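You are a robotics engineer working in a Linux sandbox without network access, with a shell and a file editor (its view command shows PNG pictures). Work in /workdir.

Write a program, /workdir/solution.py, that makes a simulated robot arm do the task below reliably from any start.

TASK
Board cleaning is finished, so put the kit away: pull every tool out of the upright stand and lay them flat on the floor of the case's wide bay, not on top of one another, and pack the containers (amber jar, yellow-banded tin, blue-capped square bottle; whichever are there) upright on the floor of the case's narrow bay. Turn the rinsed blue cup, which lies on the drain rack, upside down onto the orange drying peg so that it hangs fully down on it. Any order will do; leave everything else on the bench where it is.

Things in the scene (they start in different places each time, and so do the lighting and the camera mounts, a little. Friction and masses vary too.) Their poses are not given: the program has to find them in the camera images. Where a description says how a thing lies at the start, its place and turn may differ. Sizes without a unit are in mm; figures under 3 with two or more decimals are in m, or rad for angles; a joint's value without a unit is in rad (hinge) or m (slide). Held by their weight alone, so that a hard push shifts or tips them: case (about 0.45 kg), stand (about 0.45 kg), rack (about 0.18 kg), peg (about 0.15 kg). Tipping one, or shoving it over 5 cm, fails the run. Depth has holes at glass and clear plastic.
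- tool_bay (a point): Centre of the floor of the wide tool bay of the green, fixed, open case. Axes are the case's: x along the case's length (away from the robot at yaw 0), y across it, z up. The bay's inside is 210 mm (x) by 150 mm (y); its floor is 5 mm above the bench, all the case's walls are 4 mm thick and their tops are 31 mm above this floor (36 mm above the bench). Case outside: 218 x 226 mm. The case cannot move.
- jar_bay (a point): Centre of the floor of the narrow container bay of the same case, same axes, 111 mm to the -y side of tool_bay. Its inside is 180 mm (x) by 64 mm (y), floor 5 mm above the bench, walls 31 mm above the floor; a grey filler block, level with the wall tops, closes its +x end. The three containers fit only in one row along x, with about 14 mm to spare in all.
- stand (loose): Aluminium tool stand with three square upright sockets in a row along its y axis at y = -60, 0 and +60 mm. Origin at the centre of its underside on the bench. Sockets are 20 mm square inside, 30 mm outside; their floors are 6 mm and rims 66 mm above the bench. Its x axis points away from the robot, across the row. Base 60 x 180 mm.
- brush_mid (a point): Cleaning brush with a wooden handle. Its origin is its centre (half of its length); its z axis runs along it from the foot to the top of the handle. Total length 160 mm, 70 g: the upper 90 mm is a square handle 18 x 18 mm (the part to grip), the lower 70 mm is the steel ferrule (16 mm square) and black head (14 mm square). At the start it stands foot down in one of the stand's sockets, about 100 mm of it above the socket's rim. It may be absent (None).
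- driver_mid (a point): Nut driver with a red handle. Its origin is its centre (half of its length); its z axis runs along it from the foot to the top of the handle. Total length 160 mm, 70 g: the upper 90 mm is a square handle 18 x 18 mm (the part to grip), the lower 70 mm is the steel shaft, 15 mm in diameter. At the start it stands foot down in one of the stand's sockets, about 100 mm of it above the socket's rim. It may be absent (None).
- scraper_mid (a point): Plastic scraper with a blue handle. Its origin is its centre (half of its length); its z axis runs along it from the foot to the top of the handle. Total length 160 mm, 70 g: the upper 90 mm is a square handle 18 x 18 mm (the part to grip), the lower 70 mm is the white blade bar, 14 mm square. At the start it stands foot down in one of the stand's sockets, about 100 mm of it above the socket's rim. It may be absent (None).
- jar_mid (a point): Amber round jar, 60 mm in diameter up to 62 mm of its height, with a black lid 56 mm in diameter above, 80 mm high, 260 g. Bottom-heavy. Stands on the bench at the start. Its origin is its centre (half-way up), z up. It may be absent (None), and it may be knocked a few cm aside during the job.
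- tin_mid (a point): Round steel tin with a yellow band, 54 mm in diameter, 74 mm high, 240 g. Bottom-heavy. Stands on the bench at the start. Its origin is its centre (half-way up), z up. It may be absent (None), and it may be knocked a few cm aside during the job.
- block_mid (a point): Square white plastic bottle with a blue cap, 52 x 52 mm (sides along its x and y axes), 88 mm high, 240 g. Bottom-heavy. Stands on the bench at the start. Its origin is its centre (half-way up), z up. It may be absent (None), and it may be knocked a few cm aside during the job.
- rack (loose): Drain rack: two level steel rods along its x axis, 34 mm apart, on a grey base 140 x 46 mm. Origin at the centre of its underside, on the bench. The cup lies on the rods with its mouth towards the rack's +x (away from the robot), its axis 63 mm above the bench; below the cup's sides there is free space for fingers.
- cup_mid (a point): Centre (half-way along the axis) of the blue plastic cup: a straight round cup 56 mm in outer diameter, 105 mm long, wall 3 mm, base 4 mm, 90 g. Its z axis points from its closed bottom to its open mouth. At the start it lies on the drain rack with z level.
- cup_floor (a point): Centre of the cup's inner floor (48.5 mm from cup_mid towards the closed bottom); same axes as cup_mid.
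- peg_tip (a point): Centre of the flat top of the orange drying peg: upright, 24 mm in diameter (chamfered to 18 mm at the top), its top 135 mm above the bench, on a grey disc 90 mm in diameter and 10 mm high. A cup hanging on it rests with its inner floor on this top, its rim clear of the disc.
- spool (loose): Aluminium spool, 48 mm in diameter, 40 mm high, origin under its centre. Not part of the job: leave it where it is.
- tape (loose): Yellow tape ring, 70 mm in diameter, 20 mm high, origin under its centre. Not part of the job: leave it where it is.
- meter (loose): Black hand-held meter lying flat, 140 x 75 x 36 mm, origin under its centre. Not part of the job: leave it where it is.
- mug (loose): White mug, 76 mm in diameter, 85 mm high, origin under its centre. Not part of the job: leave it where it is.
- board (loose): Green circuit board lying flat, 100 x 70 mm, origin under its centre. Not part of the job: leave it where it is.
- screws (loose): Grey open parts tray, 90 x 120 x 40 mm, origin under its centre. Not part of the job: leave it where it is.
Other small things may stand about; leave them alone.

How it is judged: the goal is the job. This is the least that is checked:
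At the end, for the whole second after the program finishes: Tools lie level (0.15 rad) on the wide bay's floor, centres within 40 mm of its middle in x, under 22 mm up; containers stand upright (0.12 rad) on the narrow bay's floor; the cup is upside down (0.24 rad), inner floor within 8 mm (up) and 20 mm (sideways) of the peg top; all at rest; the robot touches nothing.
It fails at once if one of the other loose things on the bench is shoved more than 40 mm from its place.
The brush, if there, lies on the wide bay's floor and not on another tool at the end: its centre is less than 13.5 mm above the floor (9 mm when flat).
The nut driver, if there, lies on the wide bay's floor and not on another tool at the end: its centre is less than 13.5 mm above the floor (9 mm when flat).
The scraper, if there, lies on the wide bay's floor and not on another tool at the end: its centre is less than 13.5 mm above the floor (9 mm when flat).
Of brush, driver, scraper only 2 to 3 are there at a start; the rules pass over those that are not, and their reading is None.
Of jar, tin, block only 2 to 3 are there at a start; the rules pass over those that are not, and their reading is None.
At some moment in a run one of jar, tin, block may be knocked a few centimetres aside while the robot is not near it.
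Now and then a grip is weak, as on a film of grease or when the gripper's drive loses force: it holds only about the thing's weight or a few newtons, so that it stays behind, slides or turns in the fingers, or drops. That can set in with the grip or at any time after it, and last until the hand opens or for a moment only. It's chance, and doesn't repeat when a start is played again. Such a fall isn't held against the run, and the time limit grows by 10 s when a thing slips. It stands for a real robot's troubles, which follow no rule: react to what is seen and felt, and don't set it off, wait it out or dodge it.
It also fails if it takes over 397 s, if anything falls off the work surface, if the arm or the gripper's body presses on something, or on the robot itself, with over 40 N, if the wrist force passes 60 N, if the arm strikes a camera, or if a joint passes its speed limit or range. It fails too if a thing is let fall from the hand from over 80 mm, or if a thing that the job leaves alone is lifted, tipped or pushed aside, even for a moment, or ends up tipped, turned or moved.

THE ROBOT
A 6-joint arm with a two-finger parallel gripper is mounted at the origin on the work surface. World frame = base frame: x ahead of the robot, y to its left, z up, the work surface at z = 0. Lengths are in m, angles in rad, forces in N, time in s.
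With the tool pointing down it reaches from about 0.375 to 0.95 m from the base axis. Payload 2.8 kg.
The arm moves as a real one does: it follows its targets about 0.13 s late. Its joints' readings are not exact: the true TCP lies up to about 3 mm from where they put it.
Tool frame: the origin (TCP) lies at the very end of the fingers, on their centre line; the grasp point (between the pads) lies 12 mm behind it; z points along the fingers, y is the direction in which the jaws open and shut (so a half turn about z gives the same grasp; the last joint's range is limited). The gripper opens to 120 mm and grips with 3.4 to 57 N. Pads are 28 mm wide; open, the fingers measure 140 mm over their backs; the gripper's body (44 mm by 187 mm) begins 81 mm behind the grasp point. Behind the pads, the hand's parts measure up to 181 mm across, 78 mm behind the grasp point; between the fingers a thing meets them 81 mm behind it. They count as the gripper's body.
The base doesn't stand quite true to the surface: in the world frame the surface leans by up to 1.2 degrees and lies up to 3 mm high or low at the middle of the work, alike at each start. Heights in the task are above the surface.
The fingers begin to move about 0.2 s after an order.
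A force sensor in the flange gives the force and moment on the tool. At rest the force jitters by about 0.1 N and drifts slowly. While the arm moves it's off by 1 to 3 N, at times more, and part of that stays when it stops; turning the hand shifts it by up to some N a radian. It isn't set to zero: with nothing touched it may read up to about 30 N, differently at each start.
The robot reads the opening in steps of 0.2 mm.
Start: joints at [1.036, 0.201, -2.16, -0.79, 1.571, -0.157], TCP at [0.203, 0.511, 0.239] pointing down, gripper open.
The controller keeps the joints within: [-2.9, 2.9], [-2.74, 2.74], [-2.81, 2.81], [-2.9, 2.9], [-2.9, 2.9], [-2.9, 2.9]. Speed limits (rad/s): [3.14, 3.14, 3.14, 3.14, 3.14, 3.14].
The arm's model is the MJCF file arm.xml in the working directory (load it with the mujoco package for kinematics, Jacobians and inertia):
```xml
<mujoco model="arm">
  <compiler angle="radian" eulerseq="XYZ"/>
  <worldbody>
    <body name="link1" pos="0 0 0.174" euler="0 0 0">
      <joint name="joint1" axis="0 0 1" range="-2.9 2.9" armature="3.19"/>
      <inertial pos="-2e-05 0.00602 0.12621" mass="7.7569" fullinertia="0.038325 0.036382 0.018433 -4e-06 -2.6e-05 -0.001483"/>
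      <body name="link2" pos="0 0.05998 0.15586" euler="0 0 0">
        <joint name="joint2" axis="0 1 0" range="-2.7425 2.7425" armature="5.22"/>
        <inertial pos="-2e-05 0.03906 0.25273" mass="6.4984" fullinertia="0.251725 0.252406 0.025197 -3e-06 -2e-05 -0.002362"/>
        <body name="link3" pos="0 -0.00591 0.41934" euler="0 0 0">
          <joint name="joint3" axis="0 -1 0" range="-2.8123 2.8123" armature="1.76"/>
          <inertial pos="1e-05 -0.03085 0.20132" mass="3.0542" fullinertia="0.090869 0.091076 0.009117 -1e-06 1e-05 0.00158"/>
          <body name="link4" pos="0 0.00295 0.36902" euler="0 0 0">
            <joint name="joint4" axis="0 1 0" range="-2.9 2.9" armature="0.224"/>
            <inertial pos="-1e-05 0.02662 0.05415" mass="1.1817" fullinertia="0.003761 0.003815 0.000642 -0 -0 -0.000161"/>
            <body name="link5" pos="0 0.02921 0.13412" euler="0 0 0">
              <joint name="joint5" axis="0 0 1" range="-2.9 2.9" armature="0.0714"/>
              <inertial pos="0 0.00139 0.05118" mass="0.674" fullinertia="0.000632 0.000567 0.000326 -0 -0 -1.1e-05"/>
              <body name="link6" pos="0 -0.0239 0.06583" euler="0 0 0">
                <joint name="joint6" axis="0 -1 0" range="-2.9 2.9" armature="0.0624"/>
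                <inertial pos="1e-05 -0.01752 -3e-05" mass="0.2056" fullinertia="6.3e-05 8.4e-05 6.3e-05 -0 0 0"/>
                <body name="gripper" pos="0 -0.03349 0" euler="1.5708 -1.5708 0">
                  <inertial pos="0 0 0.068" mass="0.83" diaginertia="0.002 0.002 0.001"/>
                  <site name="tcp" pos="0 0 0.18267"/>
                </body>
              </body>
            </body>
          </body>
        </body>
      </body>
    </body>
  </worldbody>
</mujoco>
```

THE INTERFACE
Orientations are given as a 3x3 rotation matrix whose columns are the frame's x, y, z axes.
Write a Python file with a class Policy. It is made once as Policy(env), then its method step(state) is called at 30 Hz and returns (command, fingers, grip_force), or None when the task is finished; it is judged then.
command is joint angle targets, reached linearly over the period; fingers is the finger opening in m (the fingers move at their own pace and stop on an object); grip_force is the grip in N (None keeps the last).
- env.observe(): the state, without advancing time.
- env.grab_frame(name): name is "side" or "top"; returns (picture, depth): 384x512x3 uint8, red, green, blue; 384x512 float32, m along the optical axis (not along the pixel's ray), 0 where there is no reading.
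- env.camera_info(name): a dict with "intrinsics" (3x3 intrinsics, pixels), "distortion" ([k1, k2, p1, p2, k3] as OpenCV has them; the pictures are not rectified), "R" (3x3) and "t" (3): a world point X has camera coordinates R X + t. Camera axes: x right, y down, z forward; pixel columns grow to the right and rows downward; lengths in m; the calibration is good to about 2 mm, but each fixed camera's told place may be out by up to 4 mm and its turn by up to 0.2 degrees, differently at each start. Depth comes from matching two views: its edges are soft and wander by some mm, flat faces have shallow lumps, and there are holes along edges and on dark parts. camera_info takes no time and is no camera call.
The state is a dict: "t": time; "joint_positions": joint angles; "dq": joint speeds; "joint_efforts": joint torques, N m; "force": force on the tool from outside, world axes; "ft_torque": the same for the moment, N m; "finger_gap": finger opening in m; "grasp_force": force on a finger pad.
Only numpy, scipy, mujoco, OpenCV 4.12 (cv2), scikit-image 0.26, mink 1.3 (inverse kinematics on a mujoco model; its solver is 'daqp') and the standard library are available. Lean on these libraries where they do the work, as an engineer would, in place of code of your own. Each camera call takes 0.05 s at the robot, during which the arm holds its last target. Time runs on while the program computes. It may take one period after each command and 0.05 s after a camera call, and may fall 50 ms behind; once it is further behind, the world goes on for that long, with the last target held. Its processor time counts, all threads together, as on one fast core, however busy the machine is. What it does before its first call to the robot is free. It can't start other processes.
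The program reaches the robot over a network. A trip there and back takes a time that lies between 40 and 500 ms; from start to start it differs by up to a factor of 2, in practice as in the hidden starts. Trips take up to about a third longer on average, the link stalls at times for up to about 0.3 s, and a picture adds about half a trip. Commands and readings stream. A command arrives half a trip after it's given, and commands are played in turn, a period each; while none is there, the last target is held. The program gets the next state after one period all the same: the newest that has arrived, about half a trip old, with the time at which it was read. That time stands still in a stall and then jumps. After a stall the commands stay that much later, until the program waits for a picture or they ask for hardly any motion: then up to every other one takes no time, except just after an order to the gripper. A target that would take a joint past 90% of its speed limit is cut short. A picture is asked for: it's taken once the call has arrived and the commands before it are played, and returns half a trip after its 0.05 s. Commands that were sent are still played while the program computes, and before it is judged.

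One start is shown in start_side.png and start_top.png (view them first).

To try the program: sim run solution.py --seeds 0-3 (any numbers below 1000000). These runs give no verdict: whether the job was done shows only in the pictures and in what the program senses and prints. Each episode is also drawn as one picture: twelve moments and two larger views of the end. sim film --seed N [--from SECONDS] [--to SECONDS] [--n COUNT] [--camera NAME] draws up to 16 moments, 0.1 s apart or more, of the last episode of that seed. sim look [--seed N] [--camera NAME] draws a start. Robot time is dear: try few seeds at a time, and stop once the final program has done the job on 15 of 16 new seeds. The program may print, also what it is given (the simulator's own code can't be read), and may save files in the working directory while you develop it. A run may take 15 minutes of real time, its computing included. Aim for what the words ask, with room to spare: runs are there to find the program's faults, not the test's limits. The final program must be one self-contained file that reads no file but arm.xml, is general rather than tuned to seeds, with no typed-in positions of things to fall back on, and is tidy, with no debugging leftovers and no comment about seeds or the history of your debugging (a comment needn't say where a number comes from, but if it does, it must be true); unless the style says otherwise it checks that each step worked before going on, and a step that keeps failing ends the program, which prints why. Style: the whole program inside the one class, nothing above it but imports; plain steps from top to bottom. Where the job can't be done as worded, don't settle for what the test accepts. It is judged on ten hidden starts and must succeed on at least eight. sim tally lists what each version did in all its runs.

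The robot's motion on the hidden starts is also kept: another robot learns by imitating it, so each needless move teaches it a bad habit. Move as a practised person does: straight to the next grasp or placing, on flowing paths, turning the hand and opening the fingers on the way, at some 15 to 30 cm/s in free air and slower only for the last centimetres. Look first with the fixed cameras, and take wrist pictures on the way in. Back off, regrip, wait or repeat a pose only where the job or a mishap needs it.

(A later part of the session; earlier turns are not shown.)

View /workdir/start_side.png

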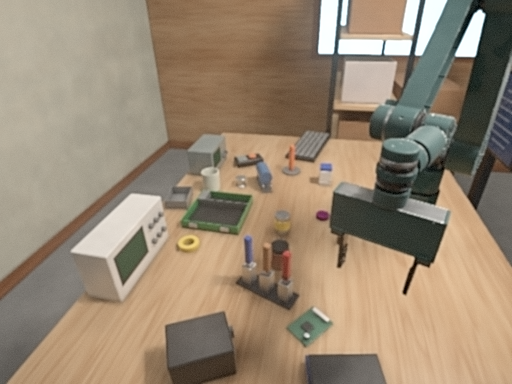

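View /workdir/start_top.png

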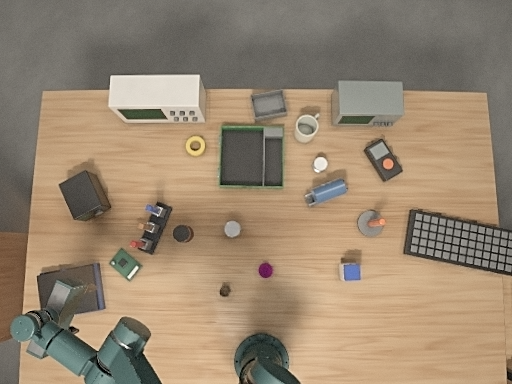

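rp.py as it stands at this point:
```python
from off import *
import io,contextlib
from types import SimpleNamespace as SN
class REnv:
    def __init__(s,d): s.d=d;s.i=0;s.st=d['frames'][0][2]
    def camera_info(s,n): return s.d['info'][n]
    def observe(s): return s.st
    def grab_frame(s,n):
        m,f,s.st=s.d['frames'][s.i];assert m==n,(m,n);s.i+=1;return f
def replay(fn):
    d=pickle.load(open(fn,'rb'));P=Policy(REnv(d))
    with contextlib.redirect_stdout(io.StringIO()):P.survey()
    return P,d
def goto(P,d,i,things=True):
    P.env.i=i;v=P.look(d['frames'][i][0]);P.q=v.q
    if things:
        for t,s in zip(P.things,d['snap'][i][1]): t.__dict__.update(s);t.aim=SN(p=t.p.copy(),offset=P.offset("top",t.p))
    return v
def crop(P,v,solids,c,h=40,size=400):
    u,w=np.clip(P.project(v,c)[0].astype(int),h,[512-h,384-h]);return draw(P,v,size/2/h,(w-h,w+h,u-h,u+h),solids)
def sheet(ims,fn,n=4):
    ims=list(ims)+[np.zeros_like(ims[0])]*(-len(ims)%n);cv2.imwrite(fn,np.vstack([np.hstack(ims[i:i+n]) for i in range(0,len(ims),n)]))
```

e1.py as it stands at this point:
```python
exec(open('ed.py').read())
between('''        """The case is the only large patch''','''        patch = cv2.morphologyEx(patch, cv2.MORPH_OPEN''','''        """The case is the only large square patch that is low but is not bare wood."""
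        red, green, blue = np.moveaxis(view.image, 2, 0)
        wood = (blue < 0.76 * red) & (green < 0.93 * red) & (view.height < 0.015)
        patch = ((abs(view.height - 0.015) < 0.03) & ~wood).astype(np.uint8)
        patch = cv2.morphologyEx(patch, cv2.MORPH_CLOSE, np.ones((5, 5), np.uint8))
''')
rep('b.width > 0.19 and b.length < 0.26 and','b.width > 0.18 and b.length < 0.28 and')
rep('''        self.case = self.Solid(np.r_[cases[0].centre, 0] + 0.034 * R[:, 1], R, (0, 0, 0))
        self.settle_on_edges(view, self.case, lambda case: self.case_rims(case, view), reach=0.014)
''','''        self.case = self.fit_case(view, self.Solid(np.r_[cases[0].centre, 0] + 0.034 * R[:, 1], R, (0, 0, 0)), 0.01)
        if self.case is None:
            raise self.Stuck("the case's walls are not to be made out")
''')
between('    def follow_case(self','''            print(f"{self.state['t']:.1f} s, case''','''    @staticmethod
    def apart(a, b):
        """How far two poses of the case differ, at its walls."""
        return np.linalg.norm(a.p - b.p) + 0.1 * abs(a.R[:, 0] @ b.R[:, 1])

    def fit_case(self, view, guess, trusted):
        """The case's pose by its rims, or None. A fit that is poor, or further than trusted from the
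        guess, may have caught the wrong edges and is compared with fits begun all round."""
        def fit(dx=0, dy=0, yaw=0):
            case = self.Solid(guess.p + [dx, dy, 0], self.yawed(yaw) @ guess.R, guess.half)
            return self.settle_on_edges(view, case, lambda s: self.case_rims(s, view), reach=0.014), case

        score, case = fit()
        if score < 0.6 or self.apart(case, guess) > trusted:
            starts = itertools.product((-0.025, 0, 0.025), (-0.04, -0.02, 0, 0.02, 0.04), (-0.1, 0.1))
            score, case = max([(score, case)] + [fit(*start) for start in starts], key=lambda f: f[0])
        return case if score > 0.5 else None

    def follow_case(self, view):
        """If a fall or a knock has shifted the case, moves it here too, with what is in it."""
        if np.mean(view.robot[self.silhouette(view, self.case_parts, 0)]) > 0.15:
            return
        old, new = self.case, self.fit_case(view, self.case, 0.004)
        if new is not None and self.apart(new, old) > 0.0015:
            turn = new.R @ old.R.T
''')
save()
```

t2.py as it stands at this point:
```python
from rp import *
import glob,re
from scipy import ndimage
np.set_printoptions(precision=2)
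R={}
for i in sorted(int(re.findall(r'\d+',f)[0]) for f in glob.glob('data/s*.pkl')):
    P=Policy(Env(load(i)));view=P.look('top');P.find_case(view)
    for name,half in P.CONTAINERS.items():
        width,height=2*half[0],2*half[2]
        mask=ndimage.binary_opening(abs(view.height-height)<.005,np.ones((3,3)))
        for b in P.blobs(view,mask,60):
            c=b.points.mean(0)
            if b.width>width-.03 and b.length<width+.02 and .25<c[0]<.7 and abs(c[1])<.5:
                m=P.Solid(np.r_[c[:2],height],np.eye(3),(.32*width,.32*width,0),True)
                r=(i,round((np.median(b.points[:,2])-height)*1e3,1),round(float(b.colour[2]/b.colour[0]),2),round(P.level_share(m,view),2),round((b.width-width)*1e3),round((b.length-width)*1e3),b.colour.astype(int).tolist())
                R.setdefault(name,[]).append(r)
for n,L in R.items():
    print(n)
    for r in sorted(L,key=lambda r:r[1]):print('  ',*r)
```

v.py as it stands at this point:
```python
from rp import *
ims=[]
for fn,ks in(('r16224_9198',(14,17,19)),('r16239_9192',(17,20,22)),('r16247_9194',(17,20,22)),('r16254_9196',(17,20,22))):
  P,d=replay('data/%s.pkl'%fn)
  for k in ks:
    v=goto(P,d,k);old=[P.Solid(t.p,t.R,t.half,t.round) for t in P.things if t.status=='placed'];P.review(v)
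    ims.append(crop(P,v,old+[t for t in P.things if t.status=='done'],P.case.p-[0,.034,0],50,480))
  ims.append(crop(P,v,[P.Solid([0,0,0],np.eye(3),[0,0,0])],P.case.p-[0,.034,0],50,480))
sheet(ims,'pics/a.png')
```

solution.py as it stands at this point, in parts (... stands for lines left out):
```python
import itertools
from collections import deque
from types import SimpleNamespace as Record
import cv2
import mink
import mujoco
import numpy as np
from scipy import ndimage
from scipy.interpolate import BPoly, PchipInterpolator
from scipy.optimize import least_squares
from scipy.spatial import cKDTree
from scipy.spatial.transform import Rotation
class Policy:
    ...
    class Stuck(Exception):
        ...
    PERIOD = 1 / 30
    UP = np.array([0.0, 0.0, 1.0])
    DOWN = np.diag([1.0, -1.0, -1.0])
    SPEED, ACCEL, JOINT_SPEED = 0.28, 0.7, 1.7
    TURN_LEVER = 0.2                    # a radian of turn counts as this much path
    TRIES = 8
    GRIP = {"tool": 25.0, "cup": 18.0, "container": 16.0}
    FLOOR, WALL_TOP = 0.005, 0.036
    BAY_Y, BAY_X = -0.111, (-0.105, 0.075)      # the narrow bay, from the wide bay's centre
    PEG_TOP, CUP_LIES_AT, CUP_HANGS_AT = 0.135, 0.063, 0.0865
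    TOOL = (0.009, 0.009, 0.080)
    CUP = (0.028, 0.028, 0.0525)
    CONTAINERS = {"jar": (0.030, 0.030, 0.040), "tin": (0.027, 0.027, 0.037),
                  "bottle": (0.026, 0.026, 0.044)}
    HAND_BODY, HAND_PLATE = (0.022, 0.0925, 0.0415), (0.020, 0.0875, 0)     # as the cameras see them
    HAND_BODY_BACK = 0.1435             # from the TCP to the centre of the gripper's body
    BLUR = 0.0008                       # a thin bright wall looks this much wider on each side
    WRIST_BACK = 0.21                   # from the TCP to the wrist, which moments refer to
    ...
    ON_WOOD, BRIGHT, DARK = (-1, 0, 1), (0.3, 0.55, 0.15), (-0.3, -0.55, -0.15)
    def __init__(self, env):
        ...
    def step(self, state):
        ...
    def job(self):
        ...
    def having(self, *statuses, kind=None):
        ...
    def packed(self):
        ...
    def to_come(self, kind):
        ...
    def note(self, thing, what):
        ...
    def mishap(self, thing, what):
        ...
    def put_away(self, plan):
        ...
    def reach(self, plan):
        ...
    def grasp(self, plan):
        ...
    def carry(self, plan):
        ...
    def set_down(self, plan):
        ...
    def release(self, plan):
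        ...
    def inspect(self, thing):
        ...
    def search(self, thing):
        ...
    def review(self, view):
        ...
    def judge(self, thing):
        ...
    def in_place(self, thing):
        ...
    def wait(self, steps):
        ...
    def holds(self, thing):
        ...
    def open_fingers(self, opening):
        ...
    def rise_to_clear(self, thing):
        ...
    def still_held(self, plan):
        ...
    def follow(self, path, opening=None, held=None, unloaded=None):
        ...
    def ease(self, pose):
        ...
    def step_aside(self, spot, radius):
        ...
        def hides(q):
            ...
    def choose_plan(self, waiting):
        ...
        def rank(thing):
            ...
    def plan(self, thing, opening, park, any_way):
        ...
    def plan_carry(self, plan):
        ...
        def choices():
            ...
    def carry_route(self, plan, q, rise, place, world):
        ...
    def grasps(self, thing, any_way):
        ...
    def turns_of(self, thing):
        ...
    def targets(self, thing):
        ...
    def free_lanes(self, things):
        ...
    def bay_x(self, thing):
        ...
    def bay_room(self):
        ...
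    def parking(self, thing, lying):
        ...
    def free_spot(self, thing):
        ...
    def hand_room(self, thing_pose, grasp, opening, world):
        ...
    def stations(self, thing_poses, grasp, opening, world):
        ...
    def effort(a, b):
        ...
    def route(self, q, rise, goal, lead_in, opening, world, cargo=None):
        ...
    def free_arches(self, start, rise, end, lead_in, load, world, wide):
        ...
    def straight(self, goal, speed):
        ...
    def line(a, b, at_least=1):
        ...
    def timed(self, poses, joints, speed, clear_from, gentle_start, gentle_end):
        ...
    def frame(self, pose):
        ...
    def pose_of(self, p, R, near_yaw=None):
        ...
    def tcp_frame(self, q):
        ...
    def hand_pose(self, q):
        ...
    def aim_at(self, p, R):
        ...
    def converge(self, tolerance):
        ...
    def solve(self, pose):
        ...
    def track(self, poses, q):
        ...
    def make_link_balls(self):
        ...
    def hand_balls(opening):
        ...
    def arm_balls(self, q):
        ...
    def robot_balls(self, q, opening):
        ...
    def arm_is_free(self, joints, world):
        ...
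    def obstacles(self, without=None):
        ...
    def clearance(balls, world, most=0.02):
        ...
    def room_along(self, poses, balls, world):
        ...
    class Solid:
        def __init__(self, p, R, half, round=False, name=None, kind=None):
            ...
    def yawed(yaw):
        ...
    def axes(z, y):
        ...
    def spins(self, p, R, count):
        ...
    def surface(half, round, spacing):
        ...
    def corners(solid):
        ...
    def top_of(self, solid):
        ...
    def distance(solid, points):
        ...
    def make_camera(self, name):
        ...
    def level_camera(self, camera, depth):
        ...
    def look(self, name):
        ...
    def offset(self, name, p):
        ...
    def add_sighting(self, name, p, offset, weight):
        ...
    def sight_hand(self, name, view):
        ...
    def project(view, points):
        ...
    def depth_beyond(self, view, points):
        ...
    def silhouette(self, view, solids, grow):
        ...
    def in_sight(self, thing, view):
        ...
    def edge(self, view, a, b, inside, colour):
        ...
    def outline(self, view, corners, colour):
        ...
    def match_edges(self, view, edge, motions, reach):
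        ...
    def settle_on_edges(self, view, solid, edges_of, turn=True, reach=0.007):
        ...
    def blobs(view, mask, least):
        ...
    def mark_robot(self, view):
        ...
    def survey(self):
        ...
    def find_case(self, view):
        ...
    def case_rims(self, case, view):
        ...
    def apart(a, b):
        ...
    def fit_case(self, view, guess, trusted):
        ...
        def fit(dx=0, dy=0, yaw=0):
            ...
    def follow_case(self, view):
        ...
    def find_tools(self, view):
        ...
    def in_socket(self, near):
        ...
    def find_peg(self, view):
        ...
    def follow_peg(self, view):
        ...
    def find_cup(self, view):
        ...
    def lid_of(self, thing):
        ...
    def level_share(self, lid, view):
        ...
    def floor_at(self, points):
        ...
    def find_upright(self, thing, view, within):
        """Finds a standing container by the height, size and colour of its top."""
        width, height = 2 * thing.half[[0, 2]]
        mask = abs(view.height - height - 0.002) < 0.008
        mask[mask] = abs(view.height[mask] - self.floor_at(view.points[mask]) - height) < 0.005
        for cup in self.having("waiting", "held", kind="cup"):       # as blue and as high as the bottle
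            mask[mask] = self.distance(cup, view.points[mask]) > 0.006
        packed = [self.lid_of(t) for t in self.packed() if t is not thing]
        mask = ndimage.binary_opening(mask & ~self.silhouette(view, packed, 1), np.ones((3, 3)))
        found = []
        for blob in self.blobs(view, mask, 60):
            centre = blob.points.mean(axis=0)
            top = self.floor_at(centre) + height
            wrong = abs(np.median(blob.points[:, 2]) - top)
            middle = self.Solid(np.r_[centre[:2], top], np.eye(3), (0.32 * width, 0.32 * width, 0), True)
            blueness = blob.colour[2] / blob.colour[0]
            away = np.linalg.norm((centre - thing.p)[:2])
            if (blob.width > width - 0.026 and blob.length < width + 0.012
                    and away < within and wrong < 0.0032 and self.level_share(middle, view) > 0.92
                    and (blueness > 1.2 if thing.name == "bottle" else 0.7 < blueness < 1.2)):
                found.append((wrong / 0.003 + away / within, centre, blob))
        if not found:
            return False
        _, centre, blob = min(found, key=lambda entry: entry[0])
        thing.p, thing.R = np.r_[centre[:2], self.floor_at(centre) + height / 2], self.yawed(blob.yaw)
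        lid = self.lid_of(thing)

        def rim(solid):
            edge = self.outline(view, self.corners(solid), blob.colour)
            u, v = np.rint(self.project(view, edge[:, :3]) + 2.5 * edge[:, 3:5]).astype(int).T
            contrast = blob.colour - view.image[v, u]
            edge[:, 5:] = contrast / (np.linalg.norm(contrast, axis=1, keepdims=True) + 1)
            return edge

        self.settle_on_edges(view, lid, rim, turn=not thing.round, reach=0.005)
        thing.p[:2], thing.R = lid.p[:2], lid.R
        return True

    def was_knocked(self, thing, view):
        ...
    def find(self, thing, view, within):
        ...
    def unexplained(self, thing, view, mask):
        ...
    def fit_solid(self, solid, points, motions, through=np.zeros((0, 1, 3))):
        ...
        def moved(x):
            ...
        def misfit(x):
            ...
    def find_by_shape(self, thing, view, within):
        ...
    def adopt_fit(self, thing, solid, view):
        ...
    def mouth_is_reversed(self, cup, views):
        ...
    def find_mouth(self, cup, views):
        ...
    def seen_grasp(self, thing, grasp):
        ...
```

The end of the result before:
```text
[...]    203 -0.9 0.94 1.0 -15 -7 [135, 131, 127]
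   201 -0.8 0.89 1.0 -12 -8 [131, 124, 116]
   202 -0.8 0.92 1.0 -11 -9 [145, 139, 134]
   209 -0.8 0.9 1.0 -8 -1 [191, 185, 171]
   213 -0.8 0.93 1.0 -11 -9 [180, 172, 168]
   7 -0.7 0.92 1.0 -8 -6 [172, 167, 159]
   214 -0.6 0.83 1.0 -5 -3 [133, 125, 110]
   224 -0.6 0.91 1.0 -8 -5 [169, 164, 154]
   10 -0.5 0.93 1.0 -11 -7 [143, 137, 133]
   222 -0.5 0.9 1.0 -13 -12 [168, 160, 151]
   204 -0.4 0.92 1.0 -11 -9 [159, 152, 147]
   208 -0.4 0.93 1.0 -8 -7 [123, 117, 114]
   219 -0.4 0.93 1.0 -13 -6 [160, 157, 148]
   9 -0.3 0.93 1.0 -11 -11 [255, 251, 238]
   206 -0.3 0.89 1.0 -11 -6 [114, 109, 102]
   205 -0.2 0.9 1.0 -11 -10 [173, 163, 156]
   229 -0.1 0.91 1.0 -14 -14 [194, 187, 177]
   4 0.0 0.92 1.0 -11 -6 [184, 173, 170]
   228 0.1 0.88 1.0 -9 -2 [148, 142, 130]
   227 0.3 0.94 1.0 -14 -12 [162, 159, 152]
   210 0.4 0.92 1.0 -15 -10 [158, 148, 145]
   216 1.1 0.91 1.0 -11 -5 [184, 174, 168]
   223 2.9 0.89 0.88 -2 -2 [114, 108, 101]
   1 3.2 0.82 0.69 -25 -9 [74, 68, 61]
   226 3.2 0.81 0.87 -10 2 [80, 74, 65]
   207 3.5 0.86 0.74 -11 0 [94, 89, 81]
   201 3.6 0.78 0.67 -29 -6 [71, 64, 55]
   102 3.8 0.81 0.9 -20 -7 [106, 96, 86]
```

```bash
cd /workdir && export OMP_NUM_THREADS=1 && cat > e1.py <<'E'
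exec(open('ed.py').read())
between('            wrong = abs(np.median(blob.points[:, 2]) - top)','        if not found:','''            middle = self.Solid(np.r_[centre[:2], top], np.eye(3), (0.32 * width, 0.32 * width, 0), True)
            inner = blob.points[np.linalg.norm(blob.points - centre, axis=1) < 0.32 * width]
            away = np.linalg.norm((centre - thing.p)[:2])
            if (blob.width > width - 0.026 and blob.length < width + 0.012 and away < within
                    and len(inner) > 20 and self.level_share(middle, view) > 0.92):
                wrong = abs(np.median(inner[:, 2]) - top) / 0.003
                if wrong < 1:
                    found.append((wrong + away / within, centre, blob))
''')
rep('by the height, size and colour of its top','by the height and size of its flat top')
rep("# as blue and as high as the bottle","# on the rack it is as high as the bottle")
rep('R, (0, 0, 0)), 0.01)','R, (0, 0, 0)), 0.012)')
save()
E
python e1.py; cat > t2.py <<'E'
from rp import *
import glob,re
from scipy import ndimage
np.set_printoptions(precision=1)
R={};ims=[]
for i in sorted(int(re.findall(r'\d+',f)[0]) for f in glob.glob('data/s*.pkl')):
    P=Policy(Env(load(i)))
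    with contextlib.redirect_stdout(io.StringIO()):P.survey()
    view=P.look('top')
    for t in P.things:
        if t.kind=='container':
            m=P.lid_of(t);m.half=t.half*[.64,.64,0]
            R.setdefault(t.name,[]).append(1e3*(np.median(view.height[P.silhouette(view,[m],0)])-m.p[2]))
    tips=[b for b in P.blobs(view, view.standing & (view.height > 0.115), 12) if b.length<.06]
    cup=P.things[-1];m=P.silhouette(view,[cup],0)&(view.height>.068);r=view.image[m][:,2]/view.image[m][:,0]
    cups=[b for b in P.blobs(view, view.standing & (view.height > 0.068)& ~P.silhouette(view, P.things[:-1], 1), 150) if abs(b.length-.105)<.04]
    tl=[P.blobs(view,view.standing&(view.height>.146)&P.silhouette(view,[t],4),1)[0] for t in P.things if t.kind=='tool']
    print(i,''.join(t.name[:2] if t.kind!='tool' else 'T' for t in P.things),'peg',[(len(b.points),round(b.top*1e3),round(b.length*1e3),round(float(b.colour[0]/b.colour[2]),1)) for b in tips if abs(b.top-.135)<.02],'cup %.2f'%np.mean(r>1.15),[(round(b.length*1e3),round(b.width*1e3),round(b.top*1e3),round(float(b.colour[2]/b.colour[0]),1)) for b in cups],'tools',[(len(b.points),round(b.top*1e3)) for b in tl],*[1e3*(b.points[b.points[:,2]>b.top-.008,:2].mean(0)-t.p[:2]) for b,t in zip(tl,P.things)])
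    if i in(212,215,216,223,221,206,230,201): ims.append(crop(P,view,P.fixtures[7:11]+P.things[:3],P.fixtures[7].p+[0,0,.06],42,450))
for n,L in R.items():print(n,len(L),np.percentile(L,[0,10,50,90,100]))
sheet(ims,'pics/a.png')
E
python t2.py
```

View /workdir/pics/a.png

```text
0 TTjabocu peg [(41, 135, 29, 2.0)] cup 0.78 [(109, 55, 90, 1.3)] tools [(36, 164), (43, 164)] [-0.   0.5] [1.7 0.8]
1 TTjatibocu peg [(36, 134, 19, 2.0)] cup 0.80 [(107, 51, 90, 1.3)] tools [(27, 166), (36, 164)] [ 1.5 -1.1] [ 1.4 -5.2]
2 TTTjabocu peg [(45, 132, 25, 2.1)] cup 0.86 [(112, 49, 89, 1.3)] tools [(24, 165), (31, 164), (33, 163)] [-1.5 -1.9] [-0.   1.7] [0.9 1.9]
3 TTTjatibocu peg [(41, 134, 25, 2.0)] cup 0.79 [(110, 50, 89, 1.3)] tools [(27, 163), (29, 167), (27, 164)] [1.4 2.1] [-0.9 -0.4] [ 0.6 -0.4]
4 TTTtibocu peg [(43, 134, 26, 1.8)] cup 0.76 [(113, 52, 89, 1.3)] tools [(31, 166), (19, 164), (33, 164)] [ 1.4 -1.8] [ 2.1 -0.7] [-0.7 -1.3]
5 TTtibocu peg [(40, 134, 25, 2.0)] cup 0.90 [(108, 54, 90, 1.4)] tools [(23, 163), (24, 166)] [-1.1 -5. ] [-1.1 -0.9]
6 TTTjatibocu peg [(59, 134, 25, 1.8)] cup 0.61 [(108, 57, 91, 1.2)] tools [(36, 165), (26, 162), (29, 164)] [-1.4 -0.9] [ 1.6 -1.6] [-2.1 -1.2]
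7 TTTjatibocu peg [(54, 134, 25, 1.8)] cup 0.66 [(117, 53, 90, 1.2)] tools [(35, 165), (36, 162), (36, 163)] [-0.3 -0.4] [ 1.7 -1.4] [ 1.3 -2.6]
8 TTTjabocu peg [(44, 134, 21, 1.9)] cup 0.63 [(107, 56, 90, 1.2)] tools [(29, 166), (36, 164), (33, 166)] [-2.4 -1.7] [-0.4 -0.7] [-1.3  0.1]
9 TTTtibocu peg [(34, 133, 19, 2.0)] cup 0.75 [(108, 58, 90, 1.2)] tools [(30, 166), (30, 165), (35, 163)] [-2.  -2.2] [-0.6 -2.3] [ 0.6 -0.5]
10 TTTtibocu peg [(43, 133, 20, 1.8)] cup 0.76 [(110, 51, 91, 1.3)] tools [(27, 163), (28, 164), (29, 164)] [-0.8  0.1] [0.7 0.5] [-0.7  0.3]
11 TTTjabocu peg [(49, 134, 28, 2.0)] cup 0.75 [(109, 50, 91, 1.3)] tools [(37, 165), (35, 164), (39, 163)] [-0.3 -2.2] [ 0.8 -0.3] [-1.9 -0.9]
102 TTjatibocu peg [(40, 133, 21, 1.8)] cup 0.53 [(107, 56, 90, 1.1)] tools [(31, 167), (38, 163)] [-1.7 -5. ] [-0.4 -3.5]
200 TTTtibocu peg [(45, 134, 27, 1.7)] cup 0.78 [(112, 55, 91, 1.3)] tools [(41, 163), (35, 165), (28, 164)] [ 0.8 -0.2] [0.6 0.8] [-0.5 -0.8]
201 TTjatibocu peg [(45, 133, 23, 2.0)] cup 0.71 [(111, 55, 90, 1.2)] tools [(34, 164), (32, 165)] [ 0.1 -2.2] [-1.1 -0.8]
202 TTTtibocu peg [(34, 136, 26, 2.0)] cup 0.82 [(109, 58, 92, 1.3)] tools [(34, 164), (30, 165), (30, 164)] [-0.7 -1. ] [-1.7 -0.5] [-0.4 -0.6]
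203 TTjatibocu peg [(42, 134, 23, 1.9)] cup 0.79 [(115, 52, 90, 1.2)] tools [(36, 166), (45, 166)] [ 0.2 -0.7] [-0.9  1.6]
204 TTTjaticu peg [(49, 136, 25, 1.9)] cup 0.53 [(112, 55, 90, 1.2)] tools [(35, 166), (38, 160), (31, 166)] [ 1.2 -2. ] [-1.4 -2.3] [1.8 0.1]
205 TTjatibocu peg [(49, 134, 29, 2.2)] cup 0.55 [(106, 56, 89, 1.2)] tools [(26, 165), (44, 164)] [-0.1 -1.1] [-2.2  1.4]
206 TTjatibocu peg [(35, 135, 22, 1.9)] cup 0.59 [(114, 59, 90, 1.2)] tools [(27, 166), (37, 166)] [ 1.5 -2. ] [0.7 0.1]
207 TTTjatibocu peg [(42, 132, 23, 1.8)] cup 0.87 [(109, 53, 90, 1.3)] tools [(34, 164), (40, 163), (28, 166)] [ 1.9 -3.5] [ 2.4 -0.7] [ 0.1 -1.5]
208 TTTjatibocu peg [(45, 133, 22, 2.0)] cup 0.80 [(113, 55, 90, 1.3)] tools [(26, 163), (32, 164), (37, 165)] [-1.5  1. ] [0.1 1.9] [ 2.8 -1.7]
209 TTTtibocu peg [(54, 136, 25, 1.9)] cup 0.43 [(109, 52, 89, 1.1)] tools [(36, 163), (35, 165), (41, 164)] [-0.1  1. ] [ 0.8 -1.7] [ 0.1 -1. ]
210 TTTtibocu peg [(49, 134, 24, 1.9)] cup 0.87 [(110, 53, 90, 1.4)] tools [(32, 166), (38, 165), (38, 165)] [1.7 0.4] [ 0.1 -0.6] [-0.  -1.3]
211 TTTjabocu peg [(38, 134, 24, 2.0)] cup 0.74 [(111, 55, 89, 1.3)] tools [(30, 163), (36, 165), (29, 167)] [ 1.1 -3.9] [ 1.5 -0.8] [ 1.2 -2.8]
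212 TTjabocu peg [(57, 134, 25, 2.0)] cup 0.65 [(110, 52, 91, 1.2)] tools [(27, 162), (28, 164)] [ 2.5 -0.3] [ 0.2 -3.2]
213 TTtibocu peg [(45, 134, 28, 1.9)] cup 0.76 [(111, 51, 91, 1.2)] tools [(32, 163), (38, 166)] [1.9 1. ] [-0.1 -0.2]
214 TTjatibocu peg [(46, 134, 25, 1.8)] cup 0.57 [(114, 56, 90, 1.2)] tools [(33, 165), (24, 162)] [-1.7  0.2] [-1.8 -0.3]
215 TTjabocu peg [(44, 133, 25, 2.0)] cup 0.70 [(113, 52, 90, 1.2)] tools [(35, 166), (27, 166)] [ 2.2 -1.7] [0. 0.]
216 TTjatibocu peg [(49, 133, 26, 2.0)] cup 0.77 [(112, 56, 89, 1.3)] tools [(39, 167), (38, 166)] [ 1.  -3.7] [1.8 0.6]
217 TTjatibocu peg [(56, 133, 25, 1.6)] cup 0.68 [(106, 53, 89, 1.2)] tools [(32, 166), (34, 164)] [-0.4 -2.3] [ 2.6 -0.7]
218 TTjabocu peg [(43, 133, 22, 2.1)] cup 0.77 [(112, 53, 90, 1.3)] tools [(27, 166), (26, 164)] [2.3 0.7] [1.4 0.3]
219 TTtibocu peg [(53, 134, 26, 1.6)] cup 0.78 [(109, 53, 89, 1.2)] tools [(26, 165), (34, 163)] [ 0.8 -0. ] [ 1.  -0.8]
220 TTTjabocu peg [(41, 132, 19, 1.7)] cup 0.63 [(113, 52, 90, 1.2)] tools [(41, 165), (24, 163), (32, 163)] [ 0.6 -1.7] [-0.2 -2.3] [ 0.7 -1.4]
221 TTTjabocu peg [(26, 130, 19, 2.1)] cup 0.55 [(110, 61, 89, 1.1)] tools [(22, 165), (30, 164), (28, 164)] [-1.  -2.8] [-1.6  0.4] [ 4.9 -2.4]
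222 TTTjatibocu peg [(40, 132, 24, 2.0)] cup 0.59 [(109, 57, 90, 1.1)] tools [(28, 165), (36, 166), (35, 165)] [ 2.5 -0.4] [0.2 0.3] [1.2 1.4]
223 TTTjabocu peg [(47, 135, 26, 1.9)] cup 0.86 [(114, 51, 91, 1.3)] tools [(24, 164), (37, 164), (39, 165)] [-0.4 -1.4] [ 1.2 -3.7] [-0.6  2. ]
224 TTjatibocu peg [(60, 133, 31, 2.0)] cup 0.50 [(108, 55, 90, 1.1)] tools [(34, 165), (22, 164)] [-0.2 -0.1] [-0.7 -1.6]
225 TTTjabocu peg [(51, 135, 31, 1.8)] cup 0.82 [(110, 50, 89, 1.3)] tools [(29, 163), (40, 166), (36, 166)] [ 0.6 -1.1] [-1.1 -0.9] [-0.3 -1.3]
226 TTTjatibocu peg [(43, 133, 20, 1.8)] cup 0.78 [(109, 58, 90, 1.3)] tools [(33, 165), (27, 164), (41, 164)] [2.7 1.3] [-2.4  0.4] [1.6 0.3]
227 TTTjaticu peg [(47, 135, 24, 1.9)] cup 0.67 [(106, 51, 90, 1.2)] tools [(32, 164), (31, 165), (37, 164)] [ 0.2 -2.8] [ 0.7 -4.5] [ 0.2 -3.2]
228 TTTjaticu peg [(53, 134, 28, 1.8)] cup 0.76 [(108, 54, 90, 1.3)] tools [(31, 165), (27, 163), (32, 164)] [ 0.2 -1.2] [ 0.9 -0.5] [ 0.1 -0.2]
229 TTtibocu peg [(38, 133, 21, 2.0)] cup 0.76 [(112, 53, 91, 1.2)] tools [(37, 164), (29, 165)] [ 0.3 -3.4] [ 0.8 -2.6]
230 TTjaticu peg [(45, 133, 23, 1.7)] cup 0.80 [(111, 55, 90, 1.4)] tools [(33, 163), (31, 162)] [ 0.8 -4.4] [-3.   0.2]
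jar 33 [-2.2 -1.6 -0.5  0.4  1.8]
bottle 40 [-1.8 -1.1 -0.4  0.6  1.6]
tin 32 [-2.7 -1.4 -0.3  0.6  1.7]
```

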